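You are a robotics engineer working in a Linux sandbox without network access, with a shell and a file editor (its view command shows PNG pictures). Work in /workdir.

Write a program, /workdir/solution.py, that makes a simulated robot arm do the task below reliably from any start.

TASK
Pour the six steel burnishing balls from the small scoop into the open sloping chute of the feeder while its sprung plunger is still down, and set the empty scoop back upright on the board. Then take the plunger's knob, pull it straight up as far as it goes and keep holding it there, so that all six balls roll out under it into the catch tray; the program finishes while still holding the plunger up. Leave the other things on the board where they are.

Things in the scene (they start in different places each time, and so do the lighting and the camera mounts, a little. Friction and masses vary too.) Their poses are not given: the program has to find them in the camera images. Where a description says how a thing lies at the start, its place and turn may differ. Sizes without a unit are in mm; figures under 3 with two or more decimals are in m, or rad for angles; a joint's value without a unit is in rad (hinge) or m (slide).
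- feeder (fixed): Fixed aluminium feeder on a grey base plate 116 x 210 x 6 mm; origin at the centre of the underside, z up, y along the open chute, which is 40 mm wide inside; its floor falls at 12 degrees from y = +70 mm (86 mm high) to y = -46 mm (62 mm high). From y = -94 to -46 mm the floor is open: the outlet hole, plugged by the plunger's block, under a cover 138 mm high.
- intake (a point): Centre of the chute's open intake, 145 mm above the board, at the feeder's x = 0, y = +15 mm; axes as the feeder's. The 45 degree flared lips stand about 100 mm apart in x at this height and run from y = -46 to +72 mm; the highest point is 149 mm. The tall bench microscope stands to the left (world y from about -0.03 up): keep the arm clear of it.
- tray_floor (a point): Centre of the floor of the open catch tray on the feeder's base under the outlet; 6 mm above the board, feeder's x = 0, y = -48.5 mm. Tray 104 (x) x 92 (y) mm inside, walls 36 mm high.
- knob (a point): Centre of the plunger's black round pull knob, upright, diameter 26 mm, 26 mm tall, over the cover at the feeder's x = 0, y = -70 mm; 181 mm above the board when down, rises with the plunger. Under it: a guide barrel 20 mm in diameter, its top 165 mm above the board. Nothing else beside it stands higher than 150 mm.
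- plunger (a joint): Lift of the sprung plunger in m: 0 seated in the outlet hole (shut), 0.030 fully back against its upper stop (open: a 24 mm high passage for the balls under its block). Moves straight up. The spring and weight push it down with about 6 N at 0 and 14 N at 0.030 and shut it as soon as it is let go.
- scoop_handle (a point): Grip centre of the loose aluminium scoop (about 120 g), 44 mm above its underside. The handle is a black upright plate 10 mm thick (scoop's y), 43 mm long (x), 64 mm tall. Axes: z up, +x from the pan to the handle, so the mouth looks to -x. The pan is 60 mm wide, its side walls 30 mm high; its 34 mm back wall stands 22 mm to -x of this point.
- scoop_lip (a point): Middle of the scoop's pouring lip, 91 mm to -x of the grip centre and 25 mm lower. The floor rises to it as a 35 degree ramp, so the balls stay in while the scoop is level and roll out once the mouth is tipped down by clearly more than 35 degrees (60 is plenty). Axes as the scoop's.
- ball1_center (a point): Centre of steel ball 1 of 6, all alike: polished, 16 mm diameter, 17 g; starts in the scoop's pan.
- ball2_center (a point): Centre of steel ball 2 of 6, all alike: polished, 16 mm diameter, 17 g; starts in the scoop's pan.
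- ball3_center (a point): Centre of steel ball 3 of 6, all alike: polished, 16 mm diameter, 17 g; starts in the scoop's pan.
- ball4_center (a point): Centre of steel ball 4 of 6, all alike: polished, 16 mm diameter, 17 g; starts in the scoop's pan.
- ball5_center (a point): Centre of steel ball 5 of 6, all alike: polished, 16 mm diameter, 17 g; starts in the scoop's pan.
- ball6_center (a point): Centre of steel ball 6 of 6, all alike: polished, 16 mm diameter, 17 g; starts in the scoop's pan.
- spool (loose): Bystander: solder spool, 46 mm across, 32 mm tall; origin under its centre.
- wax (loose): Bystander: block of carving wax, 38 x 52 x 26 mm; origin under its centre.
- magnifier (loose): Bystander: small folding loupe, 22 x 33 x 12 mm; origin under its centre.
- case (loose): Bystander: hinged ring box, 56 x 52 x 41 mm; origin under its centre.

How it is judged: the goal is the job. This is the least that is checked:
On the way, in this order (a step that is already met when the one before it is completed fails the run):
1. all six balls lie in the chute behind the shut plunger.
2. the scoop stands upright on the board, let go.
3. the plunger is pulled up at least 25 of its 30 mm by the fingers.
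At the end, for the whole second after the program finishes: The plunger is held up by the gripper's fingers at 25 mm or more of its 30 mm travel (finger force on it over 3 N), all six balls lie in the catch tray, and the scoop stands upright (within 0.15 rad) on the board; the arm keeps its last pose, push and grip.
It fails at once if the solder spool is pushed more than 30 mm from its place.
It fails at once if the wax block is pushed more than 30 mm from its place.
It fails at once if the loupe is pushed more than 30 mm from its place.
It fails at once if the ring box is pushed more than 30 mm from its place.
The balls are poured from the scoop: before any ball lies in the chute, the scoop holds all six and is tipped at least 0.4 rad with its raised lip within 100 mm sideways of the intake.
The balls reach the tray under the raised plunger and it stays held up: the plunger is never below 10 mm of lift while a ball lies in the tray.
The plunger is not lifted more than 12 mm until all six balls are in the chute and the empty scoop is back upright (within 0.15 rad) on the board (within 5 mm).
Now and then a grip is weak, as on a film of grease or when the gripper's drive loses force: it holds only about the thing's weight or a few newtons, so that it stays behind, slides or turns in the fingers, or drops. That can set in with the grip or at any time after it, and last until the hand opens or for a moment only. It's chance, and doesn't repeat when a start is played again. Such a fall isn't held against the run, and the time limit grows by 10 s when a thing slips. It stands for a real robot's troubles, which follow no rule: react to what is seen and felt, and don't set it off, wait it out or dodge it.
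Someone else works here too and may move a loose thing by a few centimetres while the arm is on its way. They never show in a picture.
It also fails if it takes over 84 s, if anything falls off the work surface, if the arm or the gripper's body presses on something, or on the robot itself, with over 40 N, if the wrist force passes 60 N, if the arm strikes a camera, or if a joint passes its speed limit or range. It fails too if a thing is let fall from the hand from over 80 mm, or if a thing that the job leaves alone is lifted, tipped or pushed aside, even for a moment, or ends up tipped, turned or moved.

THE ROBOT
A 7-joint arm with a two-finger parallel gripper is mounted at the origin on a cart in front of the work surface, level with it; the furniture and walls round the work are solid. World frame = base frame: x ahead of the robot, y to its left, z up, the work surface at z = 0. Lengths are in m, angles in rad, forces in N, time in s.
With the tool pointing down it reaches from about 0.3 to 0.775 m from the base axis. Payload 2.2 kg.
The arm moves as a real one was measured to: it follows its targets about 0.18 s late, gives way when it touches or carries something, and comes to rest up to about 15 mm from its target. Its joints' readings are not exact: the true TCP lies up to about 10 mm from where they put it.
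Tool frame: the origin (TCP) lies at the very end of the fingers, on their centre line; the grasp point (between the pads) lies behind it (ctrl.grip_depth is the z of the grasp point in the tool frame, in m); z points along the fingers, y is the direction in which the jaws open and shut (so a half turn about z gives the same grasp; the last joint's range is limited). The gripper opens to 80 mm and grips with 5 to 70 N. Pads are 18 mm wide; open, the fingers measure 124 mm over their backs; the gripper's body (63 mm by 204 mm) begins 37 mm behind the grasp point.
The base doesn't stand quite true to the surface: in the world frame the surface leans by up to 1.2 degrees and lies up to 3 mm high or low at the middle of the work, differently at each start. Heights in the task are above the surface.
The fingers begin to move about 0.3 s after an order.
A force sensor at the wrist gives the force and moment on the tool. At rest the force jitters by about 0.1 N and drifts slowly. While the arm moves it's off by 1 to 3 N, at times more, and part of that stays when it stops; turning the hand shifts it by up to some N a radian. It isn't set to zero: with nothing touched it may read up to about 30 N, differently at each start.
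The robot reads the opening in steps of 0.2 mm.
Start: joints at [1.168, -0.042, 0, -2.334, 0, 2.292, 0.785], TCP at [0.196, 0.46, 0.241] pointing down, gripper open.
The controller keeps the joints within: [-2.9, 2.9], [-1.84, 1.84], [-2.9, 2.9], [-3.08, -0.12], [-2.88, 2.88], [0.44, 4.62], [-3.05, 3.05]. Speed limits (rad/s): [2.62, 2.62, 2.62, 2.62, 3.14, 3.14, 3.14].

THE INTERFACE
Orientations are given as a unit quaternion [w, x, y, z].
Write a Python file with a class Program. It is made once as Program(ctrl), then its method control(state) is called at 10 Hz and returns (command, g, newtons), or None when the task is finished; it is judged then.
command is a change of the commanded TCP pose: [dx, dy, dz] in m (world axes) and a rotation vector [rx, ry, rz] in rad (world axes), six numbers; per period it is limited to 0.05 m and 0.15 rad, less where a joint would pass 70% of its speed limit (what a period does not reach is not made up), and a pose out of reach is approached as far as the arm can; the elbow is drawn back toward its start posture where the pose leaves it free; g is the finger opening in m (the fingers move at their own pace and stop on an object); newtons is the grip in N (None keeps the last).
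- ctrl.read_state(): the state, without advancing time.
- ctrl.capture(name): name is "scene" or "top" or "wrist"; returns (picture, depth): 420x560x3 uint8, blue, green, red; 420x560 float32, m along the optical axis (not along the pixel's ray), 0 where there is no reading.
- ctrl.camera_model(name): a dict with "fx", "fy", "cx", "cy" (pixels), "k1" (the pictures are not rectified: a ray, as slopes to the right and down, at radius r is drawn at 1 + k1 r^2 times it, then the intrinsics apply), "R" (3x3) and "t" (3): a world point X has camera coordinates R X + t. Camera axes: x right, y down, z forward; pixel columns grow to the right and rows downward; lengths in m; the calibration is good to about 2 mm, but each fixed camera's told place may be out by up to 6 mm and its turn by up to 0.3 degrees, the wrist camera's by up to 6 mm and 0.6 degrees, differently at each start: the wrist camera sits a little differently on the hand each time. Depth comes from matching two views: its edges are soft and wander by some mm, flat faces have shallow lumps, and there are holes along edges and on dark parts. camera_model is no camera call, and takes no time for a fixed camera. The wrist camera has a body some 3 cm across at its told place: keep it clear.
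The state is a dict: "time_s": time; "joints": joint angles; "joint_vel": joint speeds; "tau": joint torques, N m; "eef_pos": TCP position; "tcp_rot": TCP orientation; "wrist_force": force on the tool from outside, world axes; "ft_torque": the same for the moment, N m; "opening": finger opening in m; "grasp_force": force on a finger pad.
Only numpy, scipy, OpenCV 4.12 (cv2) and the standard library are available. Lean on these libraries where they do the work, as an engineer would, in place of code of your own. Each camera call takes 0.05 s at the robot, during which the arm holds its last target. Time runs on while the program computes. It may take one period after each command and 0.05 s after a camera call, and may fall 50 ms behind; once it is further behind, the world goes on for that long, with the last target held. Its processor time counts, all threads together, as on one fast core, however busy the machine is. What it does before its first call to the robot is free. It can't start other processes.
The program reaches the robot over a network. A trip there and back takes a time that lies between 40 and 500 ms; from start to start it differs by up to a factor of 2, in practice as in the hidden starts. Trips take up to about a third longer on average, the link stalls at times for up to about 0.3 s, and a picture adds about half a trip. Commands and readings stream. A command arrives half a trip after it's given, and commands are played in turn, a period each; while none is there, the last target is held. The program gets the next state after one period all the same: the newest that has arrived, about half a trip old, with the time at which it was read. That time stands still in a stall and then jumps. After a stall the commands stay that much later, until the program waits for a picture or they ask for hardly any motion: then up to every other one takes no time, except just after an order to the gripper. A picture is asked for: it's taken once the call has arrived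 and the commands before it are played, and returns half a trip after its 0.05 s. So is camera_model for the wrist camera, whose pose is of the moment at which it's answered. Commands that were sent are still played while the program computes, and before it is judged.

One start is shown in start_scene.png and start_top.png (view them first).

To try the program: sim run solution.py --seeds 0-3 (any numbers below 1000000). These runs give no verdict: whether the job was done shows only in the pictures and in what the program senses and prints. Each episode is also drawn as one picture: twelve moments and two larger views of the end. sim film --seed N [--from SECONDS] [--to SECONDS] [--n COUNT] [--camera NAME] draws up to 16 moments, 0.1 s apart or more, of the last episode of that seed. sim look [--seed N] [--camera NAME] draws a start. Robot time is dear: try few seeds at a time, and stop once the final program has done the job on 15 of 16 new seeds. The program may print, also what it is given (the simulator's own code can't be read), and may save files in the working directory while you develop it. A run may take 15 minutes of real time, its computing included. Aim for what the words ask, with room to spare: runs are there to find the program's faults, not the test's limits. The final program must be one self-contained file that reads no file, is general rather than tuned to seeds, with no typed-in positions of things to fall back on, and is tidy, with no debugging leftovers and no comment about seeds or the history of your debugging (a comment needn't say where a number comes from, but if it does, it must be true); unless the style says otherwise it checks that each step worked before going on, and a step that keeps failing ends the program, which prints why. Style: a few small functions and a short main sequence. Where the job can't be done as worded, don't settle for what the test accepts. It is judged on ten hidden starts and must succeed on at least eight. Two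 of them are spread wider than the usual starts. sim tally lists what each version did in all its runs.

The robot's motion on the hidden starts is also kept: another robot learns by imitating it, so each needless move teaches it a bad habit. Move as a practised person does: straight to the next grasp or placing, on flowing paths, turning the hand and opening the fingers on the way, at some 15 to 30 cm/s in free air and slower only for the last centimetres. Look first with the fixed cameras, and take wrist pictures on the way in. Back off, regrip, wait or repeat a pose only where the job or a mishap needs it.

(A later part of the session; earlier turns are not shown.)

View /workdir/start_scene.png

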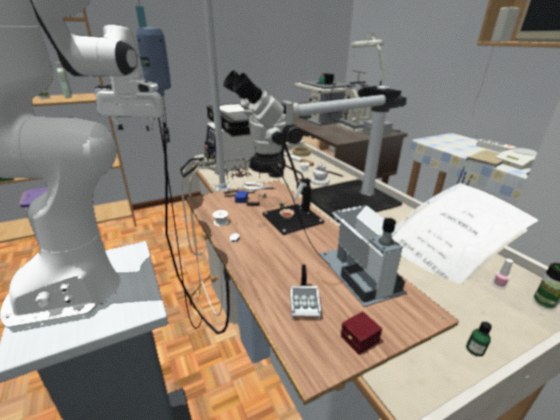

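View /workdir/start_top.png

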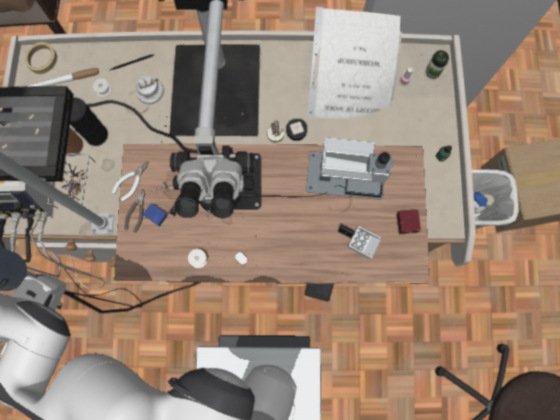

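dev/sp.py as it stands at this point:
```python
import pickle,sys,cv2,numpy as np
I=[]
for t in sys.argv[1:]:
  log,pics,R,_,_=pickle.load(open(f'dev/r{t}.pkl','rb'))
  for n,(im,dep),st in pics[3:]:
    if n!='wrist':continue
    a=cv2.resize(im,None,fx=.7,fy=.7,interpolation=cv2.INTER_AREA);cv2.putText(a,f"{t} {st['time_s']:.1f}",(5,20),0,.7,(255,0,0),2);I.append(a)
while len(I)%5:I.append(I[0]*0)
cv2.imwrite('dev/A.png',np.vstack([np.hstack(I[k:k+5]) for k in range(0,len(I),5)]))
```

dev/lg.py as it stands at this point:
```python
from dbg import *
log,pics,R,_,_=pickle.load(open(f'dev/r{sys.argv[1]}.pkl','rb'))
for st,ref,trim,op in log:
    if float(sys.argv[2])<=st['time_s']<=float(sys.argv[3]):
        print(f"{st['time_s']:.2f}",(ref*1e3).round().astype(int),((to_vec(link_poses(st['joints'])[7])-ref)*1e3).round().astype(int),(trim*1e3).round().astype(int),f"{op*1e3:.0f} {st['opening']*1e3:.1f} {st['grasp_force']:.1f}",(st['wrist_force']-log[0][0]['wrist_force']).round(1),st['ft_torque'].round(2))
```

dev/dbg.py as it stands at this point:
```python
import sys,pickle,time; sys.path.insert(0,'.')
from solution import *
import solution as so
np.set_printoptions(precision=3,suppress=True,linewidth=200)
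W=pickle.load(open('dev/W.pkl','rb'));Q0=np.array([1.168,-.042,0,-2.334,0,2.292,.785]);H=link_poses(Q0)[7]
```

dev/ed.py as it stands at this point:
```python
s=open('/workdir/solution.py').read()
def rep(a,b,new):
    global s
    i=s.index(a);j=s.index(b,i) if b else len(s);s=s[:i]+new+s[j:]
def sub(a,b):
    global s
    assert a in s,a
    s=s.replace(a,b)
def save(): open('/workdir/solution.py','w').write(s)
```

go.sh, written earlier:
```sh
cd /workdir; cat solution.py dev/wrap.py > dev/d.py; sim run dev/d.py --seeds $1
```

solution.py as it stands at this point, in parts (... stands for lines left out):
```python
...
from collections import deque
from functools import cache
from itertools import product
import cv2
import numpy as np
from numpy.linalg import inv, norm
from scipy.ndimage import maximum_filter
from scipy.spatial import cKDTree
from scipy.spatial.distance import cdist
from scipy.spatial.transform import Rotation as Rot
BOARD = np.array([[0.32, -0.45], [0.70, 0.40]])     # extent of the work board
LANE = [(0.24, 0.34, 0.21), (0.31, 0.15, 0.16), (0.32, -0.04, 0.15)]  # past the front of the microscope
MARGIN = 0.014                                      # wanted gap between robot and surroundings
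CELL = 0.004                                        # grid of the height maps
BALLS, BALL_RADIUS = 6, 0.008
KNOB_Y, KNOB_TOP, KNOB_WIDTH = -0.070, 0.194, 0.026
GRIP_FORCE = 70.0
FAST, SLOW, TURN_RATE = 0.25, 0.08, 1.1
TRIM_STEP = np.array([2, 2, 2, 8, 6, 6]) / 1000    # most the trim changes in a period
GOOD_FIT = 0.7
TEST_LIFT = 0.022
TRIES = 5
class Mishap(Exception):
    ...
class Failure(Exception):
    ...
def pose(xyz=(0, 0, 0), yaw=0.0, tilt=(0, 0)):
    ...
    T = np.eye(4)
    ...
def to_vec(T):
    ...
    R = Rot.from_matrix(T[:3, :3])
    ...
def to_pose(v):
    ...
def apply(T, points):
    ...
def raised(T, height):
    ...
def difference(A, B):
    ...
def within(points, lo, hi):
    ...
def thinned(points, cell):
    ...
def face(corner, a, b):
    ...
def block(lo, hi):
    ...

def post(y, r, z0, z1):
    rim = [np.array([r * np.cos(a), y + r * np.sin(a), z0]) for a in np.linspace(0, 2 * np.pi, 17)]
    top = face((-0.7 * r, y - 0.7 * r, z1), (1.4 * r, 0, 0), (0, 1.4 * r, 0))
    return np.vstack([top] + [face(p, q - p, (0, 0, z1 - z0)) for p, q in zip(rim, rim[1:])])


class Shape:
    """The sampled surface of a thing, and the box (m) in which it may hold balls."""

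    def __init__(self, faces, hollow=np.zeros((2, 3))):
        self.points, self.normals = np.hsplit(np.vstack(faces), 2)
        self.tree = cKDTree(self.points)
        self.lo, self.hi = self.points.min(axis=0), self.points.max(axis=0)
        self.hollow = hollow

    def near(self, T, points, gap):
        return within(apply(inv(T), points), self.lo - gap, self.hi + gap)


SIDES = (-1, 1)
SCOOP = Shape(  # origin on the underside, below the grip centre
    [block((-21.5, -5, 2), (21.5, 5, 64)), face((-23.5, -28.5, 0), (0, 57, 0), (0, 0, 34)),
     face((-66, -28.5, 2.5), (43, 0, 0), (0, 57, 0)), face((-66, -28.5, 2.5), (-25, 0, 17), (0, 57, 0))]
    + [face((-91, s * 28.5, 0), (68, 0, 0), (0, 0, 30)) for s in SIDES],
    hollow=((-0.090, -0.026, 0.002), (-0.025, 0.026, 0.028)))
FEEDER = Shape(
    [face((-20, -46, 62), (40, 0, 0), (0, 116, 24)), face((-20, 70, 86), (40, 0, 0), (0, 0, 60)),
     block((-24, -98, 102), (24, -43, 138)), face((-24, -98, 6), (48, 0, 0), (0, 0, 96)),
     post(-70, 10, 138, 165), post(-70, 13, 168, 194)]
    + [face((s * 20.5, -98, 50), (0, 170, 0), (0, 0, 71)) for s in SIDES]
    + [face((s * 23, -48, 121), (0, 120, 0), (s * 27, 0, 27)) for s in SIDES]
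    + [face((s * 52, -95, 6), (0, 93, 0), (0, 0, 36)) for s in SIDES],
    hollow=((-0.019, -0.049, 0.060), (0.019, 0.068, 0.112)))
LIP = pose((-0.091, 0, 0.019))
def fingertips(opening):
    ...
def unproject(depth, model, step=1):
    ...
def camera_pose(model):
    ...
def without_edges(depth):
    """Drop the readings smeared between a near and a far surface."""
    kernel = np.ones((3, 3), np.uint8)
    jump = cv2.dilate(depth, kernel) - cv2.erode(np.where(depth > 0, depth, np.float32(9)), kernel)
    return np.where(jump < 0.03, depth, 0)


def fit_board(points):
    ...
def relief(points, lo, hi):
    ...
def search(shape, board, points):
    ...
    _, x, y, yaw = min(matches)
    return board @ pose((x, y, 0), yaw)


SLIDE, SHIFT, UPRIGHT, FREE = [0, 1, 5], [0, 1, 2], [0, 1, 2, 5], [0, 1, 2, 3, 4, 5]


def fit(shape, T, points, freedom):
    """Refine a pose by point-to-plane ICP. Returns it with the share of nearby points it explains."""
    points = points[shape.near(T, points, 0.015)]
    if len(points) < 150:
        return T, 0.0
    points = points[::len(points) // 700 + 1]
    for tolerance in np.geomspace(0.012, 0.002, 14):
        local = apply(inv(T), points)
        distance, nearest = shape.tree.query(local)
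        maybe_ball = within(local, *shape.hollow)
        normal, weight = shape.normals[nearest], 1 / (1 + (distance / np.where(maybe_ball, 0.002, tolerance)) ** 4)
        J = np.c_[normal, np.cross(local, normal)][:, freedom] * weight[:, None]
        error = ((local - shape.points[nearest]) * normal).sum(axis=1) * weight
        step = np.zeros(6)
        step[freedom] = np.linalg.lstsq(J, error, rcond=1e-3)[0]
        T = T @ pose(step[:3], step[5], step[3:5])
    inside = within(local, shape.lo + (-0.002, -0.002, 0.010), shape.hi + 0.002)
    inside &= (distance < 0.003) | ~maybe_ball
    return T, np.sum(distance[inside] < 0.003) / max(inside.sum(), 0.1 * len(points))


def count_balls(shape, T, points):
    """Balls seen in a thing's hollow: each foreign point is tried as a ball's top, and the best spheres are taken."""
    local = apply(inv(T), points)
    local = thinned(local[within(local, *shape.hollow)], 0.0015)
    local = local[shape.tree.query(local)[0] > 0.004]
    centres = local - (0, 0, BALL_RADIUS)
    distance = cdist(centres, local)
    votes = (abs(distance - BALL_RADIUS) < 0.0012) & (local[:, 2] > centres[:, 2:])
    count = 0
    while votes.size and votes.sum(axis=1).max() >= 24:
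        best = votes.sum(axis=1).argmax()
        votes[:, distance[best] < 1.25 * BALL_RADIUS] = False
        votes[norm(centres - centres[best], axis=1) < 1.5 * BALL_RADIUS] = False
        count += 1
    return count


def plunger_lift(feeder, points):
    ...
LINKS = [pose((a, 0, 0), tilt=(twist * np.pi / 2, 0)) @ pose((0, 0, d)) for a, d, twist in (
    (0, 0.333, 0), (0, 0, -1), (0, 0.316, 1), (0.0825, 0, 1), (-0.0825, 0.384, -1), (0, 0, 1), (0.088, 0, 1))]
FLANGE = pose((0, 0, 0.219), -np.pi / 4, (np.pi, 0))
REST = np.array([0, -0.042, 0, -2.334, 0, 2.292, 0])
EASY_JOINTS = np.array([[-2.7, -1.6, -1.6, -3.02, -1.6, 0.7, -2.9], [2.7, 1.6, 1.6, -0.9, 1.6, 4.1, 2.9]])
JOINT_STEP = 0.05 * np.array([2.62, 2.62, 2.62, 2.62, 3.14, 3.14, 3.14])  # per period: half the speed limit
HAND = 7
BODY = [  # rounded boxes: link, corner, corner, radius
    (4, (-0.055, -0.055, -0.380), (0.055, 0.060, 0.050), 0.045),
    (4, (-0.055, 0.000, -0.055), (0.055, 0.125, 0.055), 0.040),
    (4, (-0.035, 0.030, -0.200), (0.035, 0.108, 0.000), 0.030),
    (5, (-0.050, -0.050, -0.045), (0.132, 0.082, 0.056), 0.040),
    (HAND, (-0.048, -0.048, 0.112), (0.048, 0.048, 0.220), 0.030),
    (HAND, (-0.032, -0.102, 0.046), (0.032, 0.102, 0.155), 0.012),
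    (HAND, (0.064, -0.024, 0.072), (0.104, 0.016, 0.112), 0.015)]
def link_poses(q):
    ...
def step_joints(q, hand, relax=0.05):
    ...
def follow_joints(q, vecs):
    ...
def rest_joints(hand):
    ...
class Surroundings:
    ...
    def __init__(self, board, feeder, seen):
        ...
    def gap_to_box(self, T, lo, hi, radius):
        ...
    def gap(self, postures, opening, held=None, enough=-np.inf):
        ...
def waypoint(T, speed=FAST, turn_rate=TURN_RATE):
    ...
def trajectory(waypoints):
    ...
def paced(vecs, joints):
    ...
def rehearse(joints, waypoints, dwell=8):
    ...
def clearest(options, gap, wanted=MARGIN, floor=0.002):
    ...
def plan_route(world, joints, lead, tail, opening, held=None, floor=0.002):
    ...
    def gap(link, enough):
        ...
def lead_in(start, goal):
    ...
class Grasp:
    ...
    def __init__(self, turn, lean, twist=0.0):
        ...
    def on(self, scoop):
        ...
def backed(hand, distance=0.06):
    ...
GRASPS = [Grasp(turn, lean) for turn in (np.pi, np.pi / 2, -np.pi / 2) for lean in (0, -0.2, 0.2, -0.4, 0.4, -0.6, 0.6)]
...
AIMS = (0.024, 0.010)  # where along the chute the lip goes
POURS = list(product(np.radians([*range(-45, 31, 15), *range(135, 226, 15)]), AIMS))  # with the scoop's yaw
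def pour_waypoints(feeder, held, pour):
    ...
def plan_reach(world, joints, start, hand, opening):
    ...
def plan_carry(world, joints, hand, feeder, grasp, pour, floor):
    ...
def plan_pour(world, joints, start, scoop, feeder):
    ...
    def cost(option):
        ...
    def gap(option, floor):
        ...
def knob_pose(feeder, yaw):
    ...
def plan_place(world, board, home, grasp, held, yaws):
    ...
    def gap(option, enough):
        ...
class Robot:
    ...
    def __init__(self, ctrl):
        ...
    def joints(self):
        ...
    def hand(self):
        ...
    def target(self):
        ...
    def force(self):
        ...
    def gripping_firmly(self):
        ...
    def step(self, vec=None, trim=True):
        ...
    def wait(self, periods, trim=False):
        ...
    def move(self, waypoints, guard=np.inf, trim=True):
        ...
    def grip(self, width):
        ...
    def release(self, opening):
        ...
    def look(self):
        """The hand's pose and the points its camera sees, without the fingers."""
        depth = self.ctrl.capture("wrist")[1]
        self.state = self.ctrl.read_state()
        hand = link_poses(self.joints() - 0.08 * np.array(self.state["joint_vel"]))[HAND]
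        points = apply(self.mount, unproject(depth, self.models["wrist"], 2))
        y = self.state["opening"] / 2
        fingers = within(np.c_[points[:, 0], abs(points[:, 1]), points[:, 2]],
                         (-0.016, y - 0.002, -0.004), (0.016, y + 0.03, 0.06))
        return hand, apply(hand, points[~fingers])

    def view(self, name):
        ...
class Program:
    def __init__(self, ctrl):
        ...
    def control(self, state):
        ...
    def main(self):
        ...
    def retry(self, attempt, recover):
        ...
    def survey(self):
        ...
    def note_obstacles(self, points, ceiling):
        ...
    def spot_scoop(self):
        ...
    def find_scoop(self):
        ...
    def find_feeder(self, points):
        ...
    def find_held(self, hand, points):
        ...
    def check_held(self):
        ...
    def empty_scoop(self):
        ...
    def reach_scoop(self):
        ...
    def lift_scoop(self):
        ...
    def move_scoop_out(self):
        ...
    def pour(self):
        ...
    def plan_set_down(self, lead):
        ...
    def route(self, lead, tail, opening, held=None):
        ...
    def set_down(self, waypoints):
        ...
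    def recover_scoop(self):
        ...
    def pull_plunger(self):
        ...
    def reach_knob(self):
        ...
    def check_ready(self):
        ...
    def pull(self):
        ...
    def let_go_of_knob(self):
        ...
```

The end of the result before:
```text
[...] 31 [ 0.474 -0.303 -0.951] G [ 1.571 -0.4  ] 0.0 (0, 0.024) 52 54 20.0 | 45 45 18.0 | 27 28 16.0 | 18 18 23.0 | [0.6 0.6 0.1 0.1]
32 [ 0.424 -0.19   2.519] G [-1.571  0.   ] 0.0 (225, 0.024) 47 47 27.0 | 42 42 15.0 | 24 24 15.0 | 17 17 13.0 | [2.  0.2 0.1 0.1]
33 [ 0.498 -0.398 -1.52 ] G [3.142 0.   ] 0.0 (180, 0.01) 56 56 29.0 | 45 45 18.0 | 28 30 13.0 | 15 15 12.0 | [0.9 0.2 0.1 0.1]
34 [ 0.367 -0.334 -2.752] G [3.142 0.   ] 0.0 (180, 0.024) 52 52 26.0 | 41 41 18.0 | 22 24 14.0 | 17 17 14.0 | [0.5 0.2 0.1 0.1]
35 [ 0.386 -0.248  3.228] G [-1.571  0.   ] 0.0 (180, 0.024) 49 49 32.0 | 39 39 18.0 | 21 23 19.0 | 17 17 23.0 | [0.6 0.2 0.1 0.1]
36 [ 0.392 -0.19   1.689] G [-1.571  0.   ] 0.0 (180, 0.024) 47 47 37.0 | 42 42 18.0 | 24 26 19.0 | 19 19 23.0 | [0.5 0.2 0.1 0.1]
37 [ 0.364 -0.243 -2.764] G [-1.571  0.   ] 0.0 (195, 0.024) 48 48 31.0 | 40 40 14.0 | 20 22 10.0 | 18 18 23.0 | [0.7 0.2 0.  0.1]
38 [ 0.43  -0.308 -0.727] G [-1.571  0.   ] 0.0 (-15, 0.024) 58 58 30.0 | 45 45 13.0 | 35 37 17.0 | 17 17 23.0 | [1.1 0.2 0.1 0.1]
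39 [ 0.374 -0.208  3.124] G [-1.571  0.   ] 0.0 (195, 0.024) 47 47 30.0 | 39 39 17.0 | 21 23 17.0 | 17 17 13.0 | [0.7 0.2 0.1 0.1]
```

```bash
cd /workdir; rm dev/r[0-9]*.pkl; bash dev/go.sh 2,4,5,6 || true; sim tally | tail -2
```

```text
seed 2: ran (14.55 s, 3.89 s of it while the program computed)
  peaks (forces smoothed over 0.04 s; joint_speed as a share of its limit): {'wrist_N': 2.69, 'joint_speed': 0.48}
  printed:
    0 __init__ fing 0.96 [-4 -1 -1  0  0  0]
    0.0 survey F 0.76 [-14   1   0   0  -1  42]
    0.0 survey S 0.84 [  2  -4   0   0   1 -31]
    9.4 find_scoop S 0.99 [-1 -6  4 -1 -1 79]
    12.2 find_held S 1.00 [ -1   1  -6 -26  39   8]
    Stopped: there is no free place for the scoop.
    tag 312 grasp [3.1 0.6] None F [ 0.593 -0.263]
seed 4: ran (24.92 s, 1.23 s of it while the program computed)
  peaks (forces smoothed over 0.04 s; joint_speed as a share of its limit): {'wrist_N': 23.08, 'joint_speed': 0.44}
  printed:
    0 __init__ fing 0.96 [ 1  0 -6  0  0  0]
    0.0 survey F 0.76 [-5  4  0  0  0 39]
    0.0 survey S 0.92 [  1  -4   0   1   1 128]
    6.0 find_scoop S 0.77 [  0  -3   2   0   0 -21]
    8.6 find_held S 0.97 [  2   2   1  -8 -10  -6]
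    10.3 find_held S 0.98 [ 0  0  0  2 -4 10]
    10.3 find_feeder F 0.93 [14 -2  3  0  0 20]
    12.7 find_held S 0.98 [-1  1  0  5  9 -9]
       balls 0
    18.8 find_feeder F 0.97 [-5 -3 -1  0  0 12]
       balls 6
    18.8 spot_scoop S 0.81 [ -4  -6   0   0   0 -21]
    23.5 find_feeder F 0.95 [0 1 1 0 0 2]
       lift 0.03
       balls 0
    Done: the balls have left the chute and the plunger is held up.
    tag 9465 grasp [3.1 0. ] (np.float64(3.9269908169872414), 0.024) F [ 0.608 -0.326]
seed 5: ran (31.37 s, 5.33 s of it while the program computed)
  peaks (forces smoothed over 0.04 s; joint_speed as a share of its limit): {'wrist_N': 20.37, 'joint_speed': 0.58}
  printed:
    0 __init__ fing 0.97 [ 4 -2 -4  0  0  0]
    0.0 survey F 0.76 [ -7  -2   0   0   1 -40]
    0.0 survey S 0.84 [  2  -3   0   0  -2 149]
    9.8 find_scoop S 0.78 [ -5  -3   1   0   0 -22]
    12.4 find_held S 0.86 [  -3   -3    5  -13  -12 -102]
    At 12.4 s: the grip on the scoop is weak.
    13.7 find_scoop S 0.98 [ 4  1  2  0  0 19]
    15.7 find_held S 0.96 [ 4 -1 -2  3 -8  9]
    17.4 find_held S 0.97 [ 0  0  0 -1  2  2]
    17.4 find_feeder F 0.87 [11 -2  4  0  0 15]
    19.8 find_held S 0.98 [ 0  0  0 -2 -7 -1]
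       balls 0
    25.6 find_feeder F 0.97 [-3 -2 -2  0  0  3]
       balls 6
    25.6 spot_scoop S 0.91 [ -3   5   0   0   1 -90]
    30.1 find_feeder F 0.95 [0 0 1 0 0 2]
       lift 0.0296
       balls 0
    Done: the balls have left the chute and the plunger is held up.
    tag 1899 grasp [-1.6 -0.2] (np.float64(3.141592653589793), 0.024) F [ 0.54  -0.217]
seed 6: ran (25.83 s, 1.53 s of it while the program computed)
  peaks (forces smoothed over 0.04 s; joint_speed as a share of its limit): {'wrist_N': 23.77, 'joint_speed': 0.49}
  printed:
    0 __init__ fing 0.96 [ 1 -2  4  0  0  0]
    0.0 survey F 0.71 [-11   1   0   2  -1 157]
    0.0 survey S 0.85 [ -1  -3   0   1   0 116]
    5.3 find_scoop S 0.96 [  5  -1  -2   0   0 -25]
    7.9 find_held S 0.97 [  0   0  -1  -5 -10   2]
    10.2 find_held S 0.99 [ -1  -1   0 -10   3 -11]
    10.2 find_feeder F 0.93 [ 6 -7  2  0  0 25]
    12.7 find_held S 0.98 [  2  -1   4 -18 -81  -8]
       balls 0
    19.6 find_feeder F 0.97 [-4  2 -1  0  0  0]
       balls 6
    19.6 spot_scoop S 0.90 [-8  0  0  1  0 58]
    24.4 find_feeder F 0.95 [ 0  0  1  0  0 -9]
       lift 0.0299
       balls 0
    Done: the balls have left the chute and the plunger is held up.
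    tag 4284 grasp [3.1 0. ] (np.float64(-0.2617993877991494), 0.024) F [ 0.616 -0.26 ]
seed 2 drawn, picture: /workdir/pics/film_51_2.png
seed 4 drawn, picture: /workdir/pics/film_51_4.png
seed 5 drawn, picture: /workdir/pics/film_51_5.png
seed 6 drawn, picture: /workdir/pics/film_51_6.png
4 run
version 6, dev/d.py: 4 runs, on seeds 2,4-6; peak wrist force 24 N, highest fall 80 mm, largest shift of a thing to be left alone 0 mm
The program as it stands hasn't run.
```

```bash
cd /workdir; python3 dev/sp.py 312 1899 4284;  python3 dev/lg.py 1899 9.5 12.5; python3 dev/lg.py 4284 10.4 13.3
```

View /workdir/dev/A.png

```text
9.56 [ 413 -204   82 2978  -15 -203] [ -5   3  12 -24  20  -1] [  1  -1   1  10 -10  -5] 71 71.0 0.0 [ 0.2 -2.8 -0.1] [-0.9  -0.46  0.05]
9.66 [ 412 -204   81 2976  -15 -203] [ -5   4   7 -16  16 -11] [  2  -1   0  13 -10  -3] 71 71.0 0.0 [ 0.  -2.8  0.2] [-0.88 -0.47  0.06]
9.92 [ 410 -204   77 2970  -15 -203] [ -1   4   4  -9  -2 -12] [  3  -2   0  15 -10  -1] 71 71.0 0.0 [ 0.  -2.3  0.1] [-0.92 -0.5   0.04]
10.02 [ 407 -205   72 2964  -15 -203] [  2   4   9  -4  -5 -10] [ 3 -3  0 17 -9  1] 71 71.0 0.0 [ 0.  -2.6  0.5] [-0.93 -0.48  0.04]
10.11 [ 404 -205   64 2959  -15 -204] [ 6  4 15  2 -8 -7] [ 3 -3  0 20 -8  2] 71 71.0 0.0 [ 0.4 -2.4  0.5] [-0.92 -0.49  0.03]
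10.22 [ 402 -205   57 2956  -15 -204] [  8   3  20   4 -10  -4] [ 3 -4  0 22 -6  3] 71 71.0 0.0 [ 0.2 -2.4  0.4] [-0.92 -0.46  0.03]
10.32 [ 401 -205   49 2956  -15 -204] [ 10   2  25   3 -12   0] [ 3 -4  0 23 -4  3] 71 71.0 0.0 [-0.1 -2.3  0.5] [-0.93 -0.47  0.03]
10.42 [ 400 -204   44 2956  -15 -204] [ 10   0  26  -1 -13   3] [ 2 -4  0 25 -1  3] 71 71.0 0.0 [ 0.  -2.3  0.5] [-0.93 -0.44  0.03]
10.52 [ 399 -204   40 2956  -15 -204] [ 10  -2  23  -3 -12   5] [ 1 -4  0 26  1  2] 71 71.0 0.0 [-0.4 -2.5  0.5] [-0.94 -0.45  0.02]
10.62 [ 399 -204   39 2956  -15 -204] [ 8 -3 17 -2 -9  4] [ 1 -4  0 26  2  1] 71 71.0 0.0 [ 0.1 -2.3 -0. ] [-0.94 -0.44  0.02]
10.72 [ 399 -204   39 2956  -15 -204] [ 7 -3 10  2 -6  2] [ 0 -3  1 26  3  1] 71 71.0 0.0 [ 0.2 -2.4 -0.1] [-0.94 -0.46  0.03]
10.82 [ 399 -204   39 2956  -15 -204] [ 5 -2  5  8 -4 -1] [-1 -3  1 24  4  1] 0 71.0 0.0 [ 0.1 -2.2 -0.3] [-0.92 -0.48  0.03]
10.92 [ 399 -204   39 2956  -15 -204] [ 4 -2  2 16 -3 -2] [-1 -3  1 21  5  1] 0 71.0 0.0 [-0.2 -2.4  0.1] [-0.91 -0.46  0.03]
11.01 [ 399 -204   39 2956  -15 -204] [ 3 -3  1 23 -3 -3] [-2 -2  1 17  5  2] 0 71.0 0.0 [ 0.  -2.5  0.1] [-0.91 -0.47  0.03]
11.11 [ 399 -204   39 2956  -15 -204] [ 2 -4  0 28 -3 -4] [-2 -1  1 12  6  3] 0 71.0 0.0 [ 0.2 -2.4  0.2] [-0.9  -0.47  0.04]
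11.22 [ 399 -204   39 2956  -15 -204] [ 2 -4 -2 29 -2 -6] [-2 -1  1 12  6  3] 0 69.8 0.0 [ 0.2 -2.6  0.1] [-0.91 -0.47  0.03]
11.32 [ 399 -204   39 2956  -15 -204] [ 2 -4 -3 26  0 -7] [-2 -1  1 12  6  3] 0 61.7 0.0 [ 0.2 -2.4  0.2] [-0.9  -0.48  0.04]
11.42 [ 399 -204   39 2956  -15 -204] [ 2 -4 -4 24  1 -7] [-2 -1  1 12  6  3] 0 52.0 0.2 [ 0.2 -2.   0.5] [-0.82 -0.48  0.02]
11.52 [ 399 -204   39 2956  -15 -204] [ 2 -3 -4 23  1 -8] [-2 -1  1 12  6  3] 0 42.5 66.2 [ 0.2 -2.6 -0.8] [-1.02 -0.53  0.06]
11.62 [ 399 -204   41 2956  -15 -204] [ 2 -3 -6 22  1 -8] [-3 -1  2  8  5  4] 0 42.1 70.0 [ 0.2 -2.2  0.6] [-0.83 -0.47  0.03]
11.72 [ 399 -204   45 2956  -15 -204] [  2  -3 -10  22   1  -8] [-3  0  3  4  5  5] 0 42.1 70.0 [ 0.  -2.2  0.5] [-0.85 -0.48  0.03]
11.82 [ 399 -204   51 2956  -15 -204] [  2  -3 -16  21   1  -8] [-3  0  3  0  5  7] 0 42.1 70.0 [ 0.2 -2.6 -0.7] [-0.9  -0.56  0.03]
11.92 [ 399 -204   57 2956  -15 -204] [  1  -3 -21  18   2  -8] [-4  1  4 -3  5  8] 0 42.1 70.0 [ 0.1 -2.7 -1.9] [-0.99 -0.55  0.03]
12.02 [ 399 -204   60 2956  -15 -204] [  1  -3 -23  15   4  -8] [-4  1  4 -6  4 10] 0 42.1 70.0 [ 0.1 -2.6 -2.1] [-1.   -0.54  0.03]
12.12 [ 399 -204   61 2956  -15 -204] [  1  -3 -20  12   7  -3] [-4  2  4 -8  3 10] 0 42.1 70.0 [ 0.5 -2.4 -1.9] [-0.98 -0.54  0.03]
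12.21 [ 399 -204   60 2956  -15 -204] [  2  -3 -14  10   9   3] [-4  2  4 -8  3 10] 0 42.1 70.0 [ 0.3 -2.6 -1.5] [-0.97 -0.54  0.04]
12.47 [ 399 -204   56 2956  -15 -204] [ 2 -1  1  2  4 14] [-4  2  4 -8  3 10] 0 42.1 70.0 [ 0.2 -2.2 -1.5] [-0.95 -0.49  0.03]
10.46 [ 710 -262  235 2834    7  338] [   3   -1   -3  -41   22 -115] [  3  -1   6  -2 -12   3] 0 9.7 69.9 [-3.3 -1.1 -2.3] [0.35 0.47 0.45]
10.48 [ 703 -260  233 2841    6  408] [  10   -3   -1  -47   23 -184] [  3  -1   6  -2 -12   3] 0 9.7 69.9 [-2.9 -1.  -2.1] [0.33 0.43 0.45]
10.66 [ 695 -258  232 2848    4  478] [  24   -6    3  -47   18 -220] [  3  -1   6  -2 -12   3] 0 9.7 69.9 [-2.6 -1.7 -1.9] [0.32 0.4  0.47]
10.77 [ 689 -257  231 2853    3  544] [  32   -9    5  -50   16 -269] [  3  -1   6  -2 -12   3] 0 9.7 69.9 [-2.9 -1.7 -2.4] [0.31 0.54 0.46]
10.87 [ 683 -255  231 2857    2  604] [  40  -11    4  -49   11 -288] [  3  -1   6  -2 -12   3] 0 9.7 69.9 [-2.  -1.6 -2. ] [0.31 0.53 0.47]
10.97 [ 678 -254  231 2859    2  656] [  44  -13    2  -45    4 -280] [  3  -1   6  -2 -12   3] 0 9.7 69.9 [-2.1 -2.  -2.1] [0.31 0.62 0.47]
11.07 [ 675 -253  232 2860    2  702] [  44  -13   -1  -39   -3 -260] [  3  -1   6  -2 -12   3] 0 9.7 69.9 [-1.7 -1.7 -1.5] [0.28 0.44 0.42]
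11.16 [ 671 -252  233 2860    3  747] [  44  -13   -2  -36  -12 -237] [ 1  0  6  2 -9 -3] 0 9.7 69.9 [ 0.9 -2.  -0.5] [0.24 0.08 0.41]
11.26 [ 668 -251  235 2860    3  792] [  43  -12   -1  -34  -21 -213] [-1  1  6  6 -5 -9] 0 9.7 69.9 [ 1.2 -2.6 -0.2] [ 0.15 -0.15  0.38]
11.37 [ 664 -250  236 2860    3  837] [  41  -11    1  -33  -27 -191] [ -3   1   5  11   0 -15] 0 9.7 69.9 [ 2.1 -3.  -0.6] [ 0.01 -0.31  0.33]
11.47 [ 661 -249  237 2860    4  881] [  39  -11    3  -32  -31 -181] [ -5   2   3  16   5 -21] 0 9.7 70.0 [ 2.7 -3.   1.1] [ 0.01 -0.53  0.33]
11.57 [ 658 -248  238 2860    4  915] [  37   -9    3  -30  -33 -171] [ -7   3   1  22  10 -27] 0 9.7 68.9 [ 0.8 -2.4  2.4] [ 0.19 -0.11  0.41]
11.67 [ 657 -247  239 2860    4  935] [  32   -7    5  -25  -33 -152] [ -9   3  -1  26  16 -33] 0 9.7 70.0 [ 2.1 -2.5  1.8] [ 0.13 -0.17  0.38]
11.77 [ 656 -247  239 2860    4  943] [  26   -5    7  -24  -33 -120] [-11   4  -3  30  22 -39] 0 9.7 70.0 [ 3.3 -2.4  2.2] [ 0.14 -0.48  0.41]
11.86 [ 656 -247  239 2860    4  943] [ 21  -4   8 -27 -34 -81] [-13   4  -5  35  28 -44] 0 9.7 70.0 [ 3.6 -2.6  2.8] [ 0.11 -0.68  0.41]
11.96 [ 656 -247  239 2860    4  943] [ 17  -2  10 -26 -32 -45] [-15   4  -7  40  34 -49] 0 9.7 70.1 [ 3.9 -2.7  3.1] [ 0.13 -0.95  0.45]
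12.07 [ 658 -248  238 2860    4  921] [ 11   0  12 -17 -24   5] [-13   3  -5  38  33 -44] 0 9.7 70.1 [ 4.4 -2.2  4.3] [ 0.16 -1.32  0.5 ]
12.90 [ 662 -249  237 2860    4  866] [-14   6  -8  10   3  31] [-12   2  -3  36  32 -39] 0 9.7 70.0 [-1.6 -2.1 -1.1] [0.25 1.04 0.46]
12.99 [ 668 -251  235 2860    3  792] [-20   8  -6  10   4 104] [-12   2  -3  36  32 -39] 0 9.7 70.0 [-1.3 -1.9 -0.8] [0.25 0.93 0.48]
13.10 [ 675 -253  233 2860    2  705] [-28   9  -5  13   7 178] [-12   2  -3  36  32 -39] 0 9.7 70.0 [-1.5 -1.6  1.3] [0.34 0.5  0.52]
13.20 [ 683 -255  232 2860    2  618] [-36  11  -7  24  17 220] [-12   2  -3  36  32 -39] 0 9.7 70.0 [-2.2 -1.  -2.3] [0.34 1.21 0.51]
13.28 [ 692 -258  232 2860    1  532] [-44  12 -12  35  25 243] [-12   2  -3  36  32 -39] 0 9.7 70.0 [-2.6 -2.1 -2.7] [0.35 1.22 0.5 ]
```

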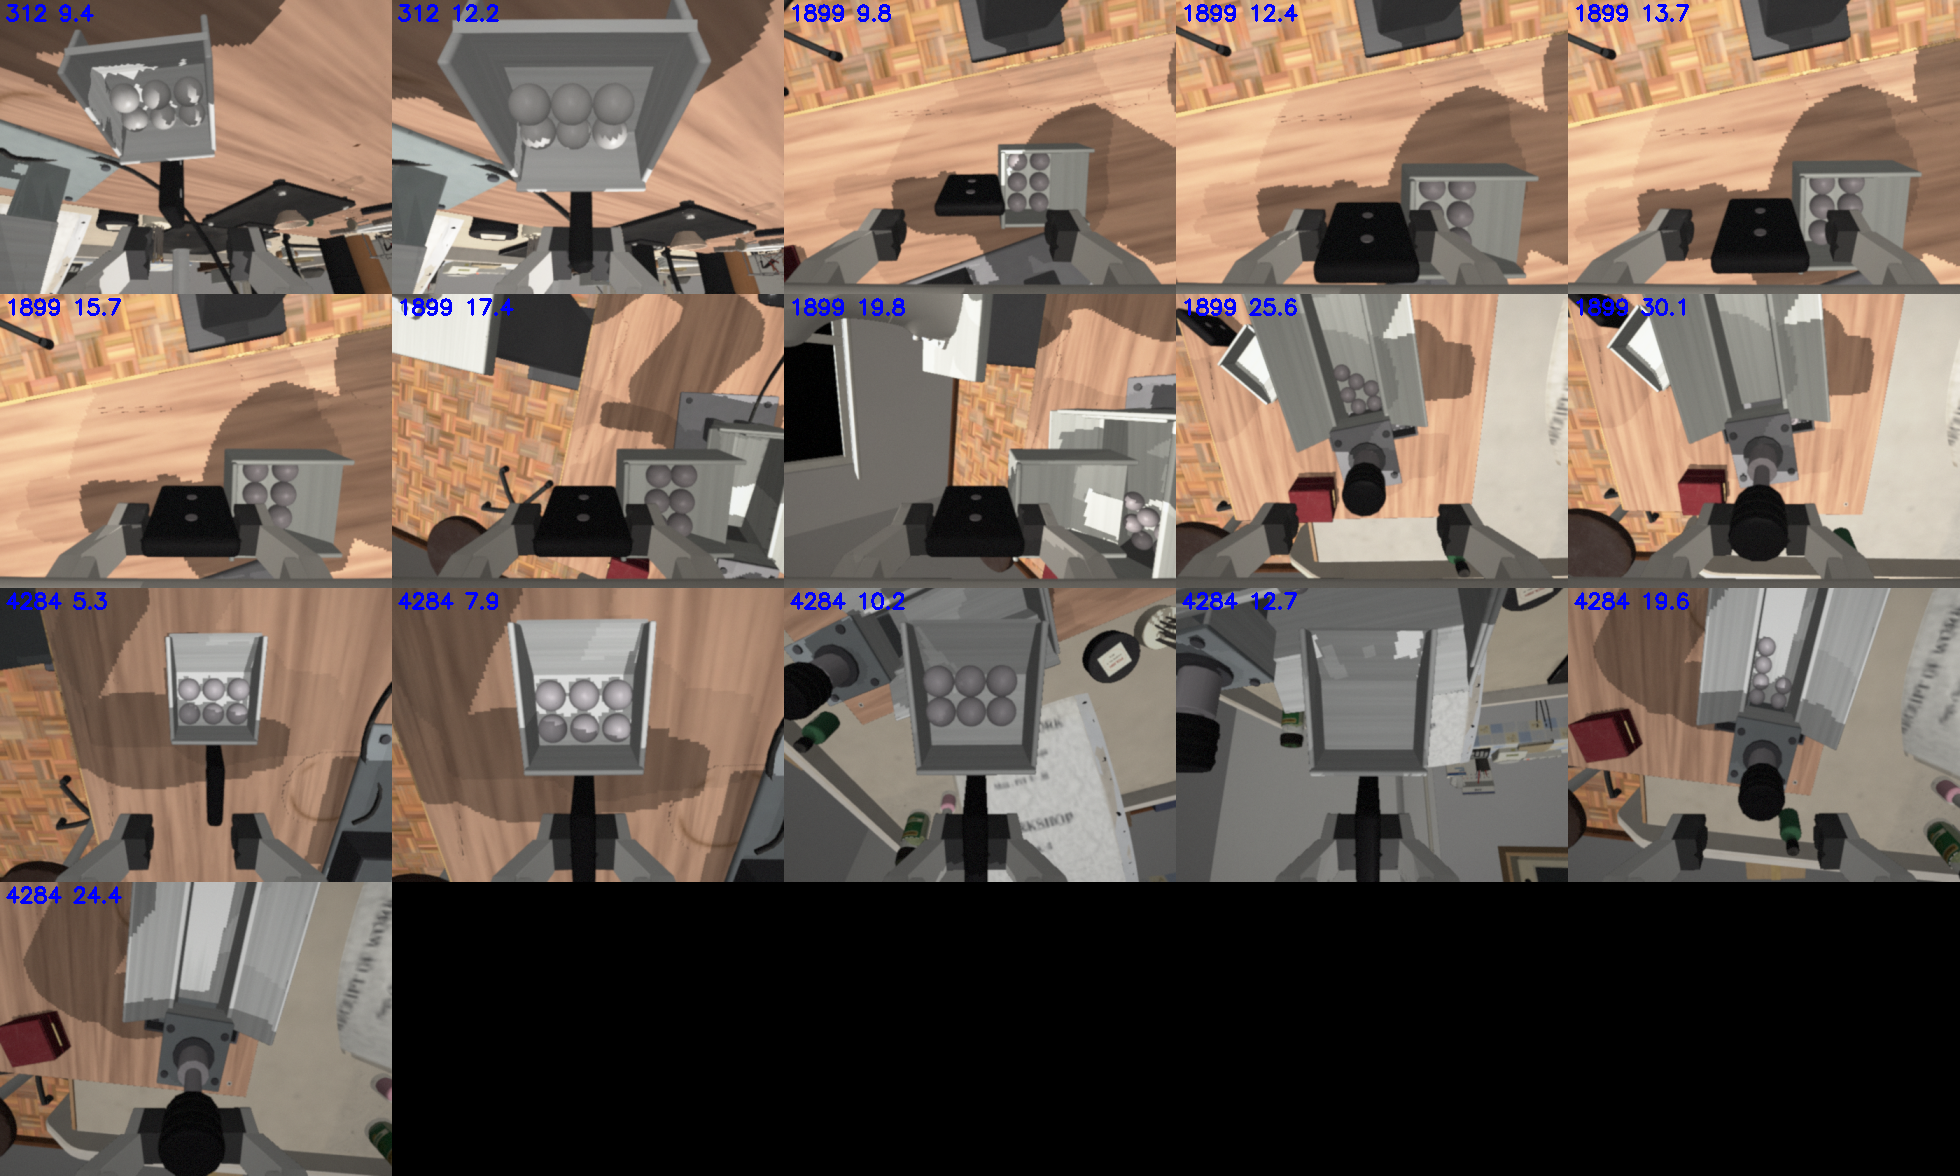

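```bash
cd /workdir; cat > dev/id.py <<'E'
from dbg import *
import glob
def jac(q):
    l=link_poses(q);a=l[:7,:3,2];return np.hstack([np.cross(a,l[7,:3,3]-l[:7,:3,3]),a]).T
Wt=np.array([1,1,1,.2,.2,.2]);AA=[];BB=[]
for f in glob.glob('dev/r[0-9]*.pkl'):
  log=pickle.load(open(f,'rb'))[0];t=np.array([l[0]['time_s'] for l in log]);A=[];b=[]
  for k in range(8,len(log)-1):
    if abs(t[k]-t[k-7]-.7)>.04 or abs(t[k+1]-t[k]-.1)>.03:continue
    st=log[k][0]
    if abs(st['opening']-.025)<.002:continue
    q=st['joints'];qd=(log[k+1][0]['joints']-log[k-1][0]['joints'])/(t[k+1]-t[k-1]);qdd=(log[k+1][0]['joint_vel']-log[k-1][0]['joint_vel'])/(t[k+1]-t[k-1])
    if abs(qd).max()<.03:continue
    J=jac(q)*Wt[:,None];e=difference(to_pose(log[k-3][1]+log[k-3][2]),link_poses(q)[7])*Wt
    A.append(np.hstack([J*qd,J*np.tanh(qd/.02)]));b.append(e)
  A=np.vstack(A);b=np.hstack(b);c=np.linalg.lstsq(A,b,rcond=None)[0];print(f,c[:7],c[7:],np.std(b).round(4),np.std(b-A@c).round(4));AA.append(A);BB.append(b)
A=np.vstack(AA);b=np.hstack(BB);c=np.linalg.lstsq(A,b,rcond=None)[0];print(c[:7],c[7:],np.std(b).round(4),np.std(b-A@c).round(4))
E
python3 dev/id.py
```

```text
dev/r9465.pkl [0.08  0.135 0.08  0.14  0.038 0.134 0.085] [0.003 0.003 0.002 0.004 0.026 0.01  0.028] 0.0118 0.006
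dev/r312.pkl [0.065 0.13  0.09  0.123 0.083 0.154 0.073] [ 0.001  0.005 -0.002  0.007  0.018  0.009  0.034] 0.0084 0.0033
dev/r1899.pkl [0.036 0.068 0.034 0.084 0.013 0.053 0.057] [0.002 0.007 0.003 0.003 0.019 0.015 0.022] 0.0078 0.0039
dev/r4284.pkl [0.005 0.145 0.007 0.134 0.03  0.09  0.04 ] [0.018 0.008 0.016 0.009 0.02  0.008 0.043] 0.0124 0.0066
[0.045 0.111 0.04  0.117 0.045 0.089 0.067] [0.008 0.006 0.008 0.005 0.019 0.011 0.029] 0.0105 0.0058
```

```bash
cd /workdir; cat > dev/e7.py <<'E'
from ed import *
sub("np.where(jump < 0.03, depth, 0)","np.where(jump < np.minimum(0.03, 0.045 * depth), depth, 0)")
sub('''depth = self.ctrl.capture("wrist")[1]
''','''depth = without_edges(self.ctrl.capture("wrist")[1])
''')
save()
E
python3 dev/e7.py; cat > dev/icp.py <<'E'
from dbg import *
import glob
rng=np.random.default_rng(0)
for f in glob.glob('dev/r[0-9]*.pkl'):
    log,pics,R,models,mount=pickle.load(open(f,'rb'))
    n,(im,dep),st=pics[3];hand=link_poses(st['joints'])[7]
    sc=apply(camera_pose(models['scene']),unproject(pics[1][1][1],models['scene']));B=fit_board(sc);S=fit(SCOOP,search(SCOOP,B,sc),sc,SLIDE)[0]
    for d in (dep,without_edges(dep)):
        P=apply(mount,unproject(d,models['wrist'],2));y=st['opening']/2;P=apply(hand,P[~within(np.c_[P[:,0],abs(P[:,1]),P[:,2]],(-.016,y-.002,-.004),(.016,y+.03,.06))])
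        T0,q=fit(SCOOP,S,P,UPRIGHT);T0,q=fit(SCOOP,T0,P,UPRIGHT);o=[]
        for k in range(30):
            T,q=fit(SCOOP,T0@pose(rng.uniform(-1,1,3)*(.014,.014,.007),rng.uniform(-.15,.15)),P,UPRIGHT);e=difference(T,T0);o.append((round(q,2),round(norm(e[:3])*1e3),round(abs(e[5])*1e3)))
        print(f,[tuple(map(float,x)) for x in sorted(o)[:5]+sorted(o)[15:16]],np.max(o,0))
E
python3 dev/icp.py
```

```text
dev/r9465.pkl [(0.33, 21.0, 24.0), (0.34, 11.0, 44.0), (0.54, 9.0, 68.0), (0.65, 6.0, 92.0), (0.65, 8.0, 35.0), (0.96, 6.0, 22.0)] [  0.98  21.   175.  ]
dev/r9465.pkl [(0.29, 21.0, 63.0), (0.37, 32.0, 140.0), (0.65, 2.0, 48.0), (0.66, 3.0, 69.0), (0.66, 5.0, 22.0), (0.79, 3.0, 82.0)] [  1.  32. 140.]
dev/r312.pkl [(0.34, 18.0, 177.0), (0.49, 15.0, 110.0), (0.8, 10.0, 58.0), (0.85, 1.0, 162.0), (0.86, 1.0, 123.0), (0.98, 2.0, 22.0)] [  1.  18. 177.]
dev/r312.pkl [(0.37, 19.0, 37.0), (0.39, 19.0, 24.0), (0.48, 24.0, 41.0), (0.84, 3.0, 181.0), (0.88, 2.0, 120.0), (1.0, 0.0, 2.0)] [  1.  24. 181.]
dev/r1899.pkl [(0.38, 14.0, 83.0), (0.43, 7.0, 40.0), (0.62, 14.0, 20.0), (0.72, 3.0, 119.0), (0.74, 1.0, 59.0), (0.79, 0.0, 29.0)] [  0.98  14.   119.  ]
dev/r1899.pkl [(0.05, 20.0, 66.0), (0.27, 31.0, 123.0), (0.36, 21.0, 31.0), (0.37, 13.0, 38.0), (0.55, 13.0, 162.0), (0.81, 0.0, 39.0)] [  1.  31. 220.]
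dev/r4284.pkl [(0.23, 22.0, 157.0), (0.53, 12.0, 217.0), (0.71, 12.0, 41.0), (0.79, 10.0, 22.0), (0.82, 8.0, 8.0), (0.96, 0.0, 1.0)] [  0.99  22.   217.  ]
dev/r4284.pkl [(0.2, 23.0, 47.0), (0.71, 11.0, 21.0), (0.73, 14.0, 26.0), (0.8, 8.0, 6.0), (0.81, 9.0, 5.0), (1.0, 0.0, 1.0)] [ 1. 23. 78.]
```

```bash
cd /workdir; cat > dev/e8.py <<'E'
from ed import *
rep("def fit(shape","def count_balls",'''def fit(shape, T, points, freedom):
    """Refine a pose by point-to-plane ICP. Returns it with the share of the tall points nearby that it explains."""
    points = thinned(points[shape.near(T, points, 0.022)], 0.0025)
    if len(points) < 100:
        return T, 0.0
    points = points[::len(points) // 1200 + 1]
    for tolerance in np.geomspace(0.02, 0.002, 18):
        local = apply(inv(T), points)
        tall = local[:, 2] > shape.clutter
        # The board and the balls would draw a rough pose aside, so low points count only once they match.
        scale = np.where(tall, tolerance, 0.002 if tolerance < 0.005 else 1e-4)
        distance, nearest = shape.tree.query(local, distance_upper_bound=0.03)
        nearest = np.minimum(nearest, len(shape.points) - 1)
        normal, weight = shape.normals[nearest], 1 / (1 + (distance / scale) ** 4)
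        J = np.c_[normal, np.cross(local, normal)][:, freedom] * weight[:, None]
        error = ((local - shape.points[nearest]) * normal).sum(axis=1) * weight
        step = np.zeros(6)
        step[freedom] = np.linalg.lstsq(J, error, rcond=1e-3)[0]
        T = T @ pose(step[:3], step[5], step[3:5])
    inside = tall & within(local, shape.lo - 0.006, shape.hi + 0.006)
    return T, np.sum(distance[inside] < 0.003) / max(inside.sum(), 0.08 * len(points))


''')
rep("class Shape","    def near",'''class Shape:
    """A thing's sampled surface, the box in which it may hold balls, and the height up to which other things crowd it (m)."""

    def __init__(self, faces, hollow=None, clutter=-np.inf):
        self.points, self.normals = np.hsplit(np.vstack(faces), 2)
        self.tree = cKDTree(self.points)
        self.lo, self.hi = self.points.min(axis=0), self.points.max(axis=0)
        self.hollow, self.clutter = hollow, clutter

''')
sub("0.026, 0.028)))","0.026, 0.028)), clutter=0.022)");sub("0.068, 0.112)))","0.068, 0.112)), clutter=0.022)")
save()
E
python3 dev/e8.py; sed -i 's/for d in (dep,without_edges(dep))/for d in (without_edges(dep),)/' dev/icp.py; cat >> dev/icp.py <<'E'
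    for n,(im,dep),st in pics[4:]:
      if n=='wrist' and st['grasp_force']>5 and abs(st['opening']-.025)>.003:
        P=apply(mount,unproject(without_edges(dep),models['wrist'],2));y=st['opening']/2;P=P[~within(np.c_[P[:,0],abs(P[:,1]),P[:,2]],(-.016,y-.002,-.004),(.016,y+.03,.06))]
        g={'312':Grasp(np.pi,.6),'1899':Grasp(-np.pi/2,-.2)}.get(f[5:-4],GRASPS[0]);fr=[0,1,2,4] if g.width<.02 else [0,1,2,3]
        T0,q=fit(SCOOP,inv(g.hand),P,fr);o=[];t=time.process_time()
        for k in range(20):
            tl=rng.uniform(-.15,.15);T,q2=fit(SCOOP,T0@pose(rng.uniform(-1,1,3)*(.006,.003,.012),0,(0,tl) if g.width<.02 else (tl,0)),P,fr);e=difference(T,T0);o.append((round(q2,2),round(norm(e[:3])*1e3),round(norm(e[3:])*1e3)))
        print('   held',round(q,2),(difference(T0,inv(g.hand))*1e3).round(),np.min(o,0),np.max(o,0),round((time.process_time()-t)/20,3))
E
export OMP_NUM_THREADS=1 OPENBLAS_NUM_THREADS=1; python3 dev/icp.py
```

```text
dev/r9465.pkl [(0.27, 16.0, 33.0), (0.27, 26.0, 8.0), (0.28, 23.0, 69.0), (0.29, 17.0, 5.0), (0.3, 16.0, 9.0), (0.98, 1.0, 14.0)] [ 1. 26. 69.]
   held 1.0 [ 3.  0.  0.  0. -1. -0.] [0.24 0.   1.  ] [  1.  31. 240.] 0.025
   held 1.0 [ 3.  0.  0.  0. -1. -0.] [0.44 0.   0.  ] [  1.  25. 121.] 0.028
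   held 0.97 [ 3. -1.  0. -0.  1. -0.] [0.42 0.   0.  ] [ 0.99 26.   84.  ] 0.02
dev/r312.pkl [(0.35, 20.0, 26.0), (0.36, 15.0, 12.0), (0.37, 16.0, 11.0), (0.41, 16.0, 22.0), (0.48, 13.0, 7.0), (0.81, 7.0, 4.0)] [  0.99  20.   130.  ]
   held 0.82 [ -1.   1.   2.   0. -54.   0.] [0.33 0.   1.  ] [  1.  18. 183.] 0.025
dev/r1899.pkl [(0.6, 22.0, 121.0), (0.73, 1.0, 6.0), (0.74, 15.0, 108.0), (0.76, 0.0, 13.0), (0.76, 0.0, 15.0), (0.78, 1.0, 12.0)] [  1.  22. 139.]
   held 0.99 [-6.  2.  7.  0. 12. -0.] [0.7 0.  0. ] [  1.  30. 275.] 0.024
   held 0.99 [-4.  1. -1. -0. -0.  0.] [0.57 0.   0.  ] [  1.  35. 293.] 0.024
   held 1.0 [-4.  1. -1.  0.  1. -0.] [0.65 0.   0.  ] [  1.  32. 253.] 0.024
   held 1.0 [-4.  1. -1.  0.  2. -0.] [0.65 0.   0.  ] [  1.  34. 147.] 0.02
dev/r4284.pkl [(0.27, 6.0, 330.0), (0.29, 10.0, 59.0), (0.29, 14.0, 206.0), (0.3, 12.0, 93.0), (0.3, 12.0, 214.0), (0.35, 2.0, 65.0)] [  1.  14. 330.]
   held 0.99 [ 0. -1. -1. -0.  7. -0.] [0.29 0.   0.  ] [ 1. 17. 59.] 0.029
   held 0.97 [ 1. -1. -1. -0.  4.  0.] [0.51 0.   0.  ] [  1.  32. 380.] 0.034
   held 1.0 [-4.  0. -1. -0. 83.  0.] [0.35 0.   0.  ] [ 1. 25. 97.] 0.033
```

```bash
cd /workdir; cat > dev/e9.py <<'E'
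from ed import *
rep("def fit(shape","def count_balls",'''def fit(shape, T, points, freedom):
    """Refine a pose by ICP. Returns it with the share of the tall points nearby that it explains."""
    points = thinned(points[shape.near(T, points, 0.022)], 0.0025)
    if len(points) < 100:
        return T, 0.0
    points = points[::len(points) // 1200 + 1]
    for tolerance in np.geomspace(0.02, 0.002, 18):
        local = apply(inv(T), points)
        distance, nearest = shape.tree.query(local)
        offset, tall = local - shape.points[nearest], local[:, 2] > shape.clutter
        normal = np.where(distance[:, None] < 0.002, shape.normals[nearest], offset / (distance[:, None] + 1e-9))
        # The board and the balls would draw a rough pose aside, so low points count only toward the end.
        weight = (tall | (tolerance < 0.004)) / (1 + (distance / tolerance) ** 2)
        J = np.c_[normal, np.cross(local, normal)][:, freedom] * weight[:, None]
        step = np.zeros(6)
        step[freedom] = np.linalg.lstsq(J, (offset * normal).sum(axis=1) * weight, rcond=1e-3)[0]
        T = T @ pose(step[:3], step[5], step[3:5])
    inside = tall & within(local, shape.lo - 0.006, shape.hi + 0.006)
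    return T, np.sum(distance[inside] < 0.003) / max(inside.sum(), 0.08 * len(points))


''')
save()
E
python3 dev/e9.py; export OMP_NUM_THREADS=1 OPENBLAS_NUM_THREADS=1; python3 dev/icp.py
```

```text
dev/r9465.pkl [(0.29, 21.0, 14.0), (0.29, 22.0, 46.0), (0.31, 14.0, 14.0), (0.33, 14.0, 4.0), (0.35, 14.0, 53.0), (0.99, 0.0, 0.0)] [ 1. 22. 57.]
   held 1.0 [ 3. -0.  0.  0. -1.  0.] [0. 0. 0.] [   1.   64. 1288.] 0.037
   held 1.0 [ 3. -1.  1.  0. -1.  0.] [0.19 0.   0.  ] [   1.   93. 1849.] 0.046
   held 0.98 [ 3. -0.  0. -0.  2.  0.] [0. 0. 0.] [   1.  116. 1436.] 0.035
dev/r312.pkl [(0.09, 39.0, 175.0), (0.13, 47.0, 13.0), (0.25, 46.0, 140.0), (0.26, 46.0, 103.0), (0.31, 26.0, 126.0), (0.99, 0.0, 0.0)] [  0.99  47.   175.  ]
   held 0.99 [  4.   0.  -5.   0. -46.   0.] [0.28 0.   0.  ] [  1.  24. 179.] 0.037
dev/r1899.pkl [(0.46, 27.0, 99.0), (0.53, 26.0, 123.0), (0.66, 15.0, 40.0), (0.67, 4.0, 105.0), (0.67, 13.0, 32.0), (0.77, 0.0, 0.0)] [  1.  27. 131.]
   held 0.99 [-6.  2.  7.  0. 13. -0.] [0.47 0.   0.  ] [  1.  63. 599.] 0.042
   held 0.99 [-4.  2. -1.  0.  2. -0.] [0.03 0.   1.  ] [  1.  63. 703.] 0.043
   held 1.0 [-4.  1. -1.  0.  0. -0.] [0. 0. 0.] [  1.  94. 255.] 0.038
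   held 1.0 [-4.  1. -1.  0.  2. -0.] [0.48 0.   0.  ] [ 1. 26. 28.] 0.031
dev/r4284.pkl [(0.2, 19.0, 40.0), (0.29, 19.0, 60.0), (0.3, 20.0, 64.0), (0.34, 12.0, 52.0), (0.62, 7.0, 7.0), (0.99, 0.0, 2.0)] [ 1. 20. 64.]
   held 1.0 [ 1. -0. -1. -0.  7.  0.] [0.31 0.   0.  ] [ 1. 15.  5.] 0.034
   held 1.0 [ 1. -0. -1. -0.  3. -0.] [0.47 0.   0.  ] [ 1. 17. 75.] 0.031
   held 1.0 [-4. -0. -1. -0. 83.  0.] [0.29 0.   1.  ] [ 1. 21. 41.] 0.026
```

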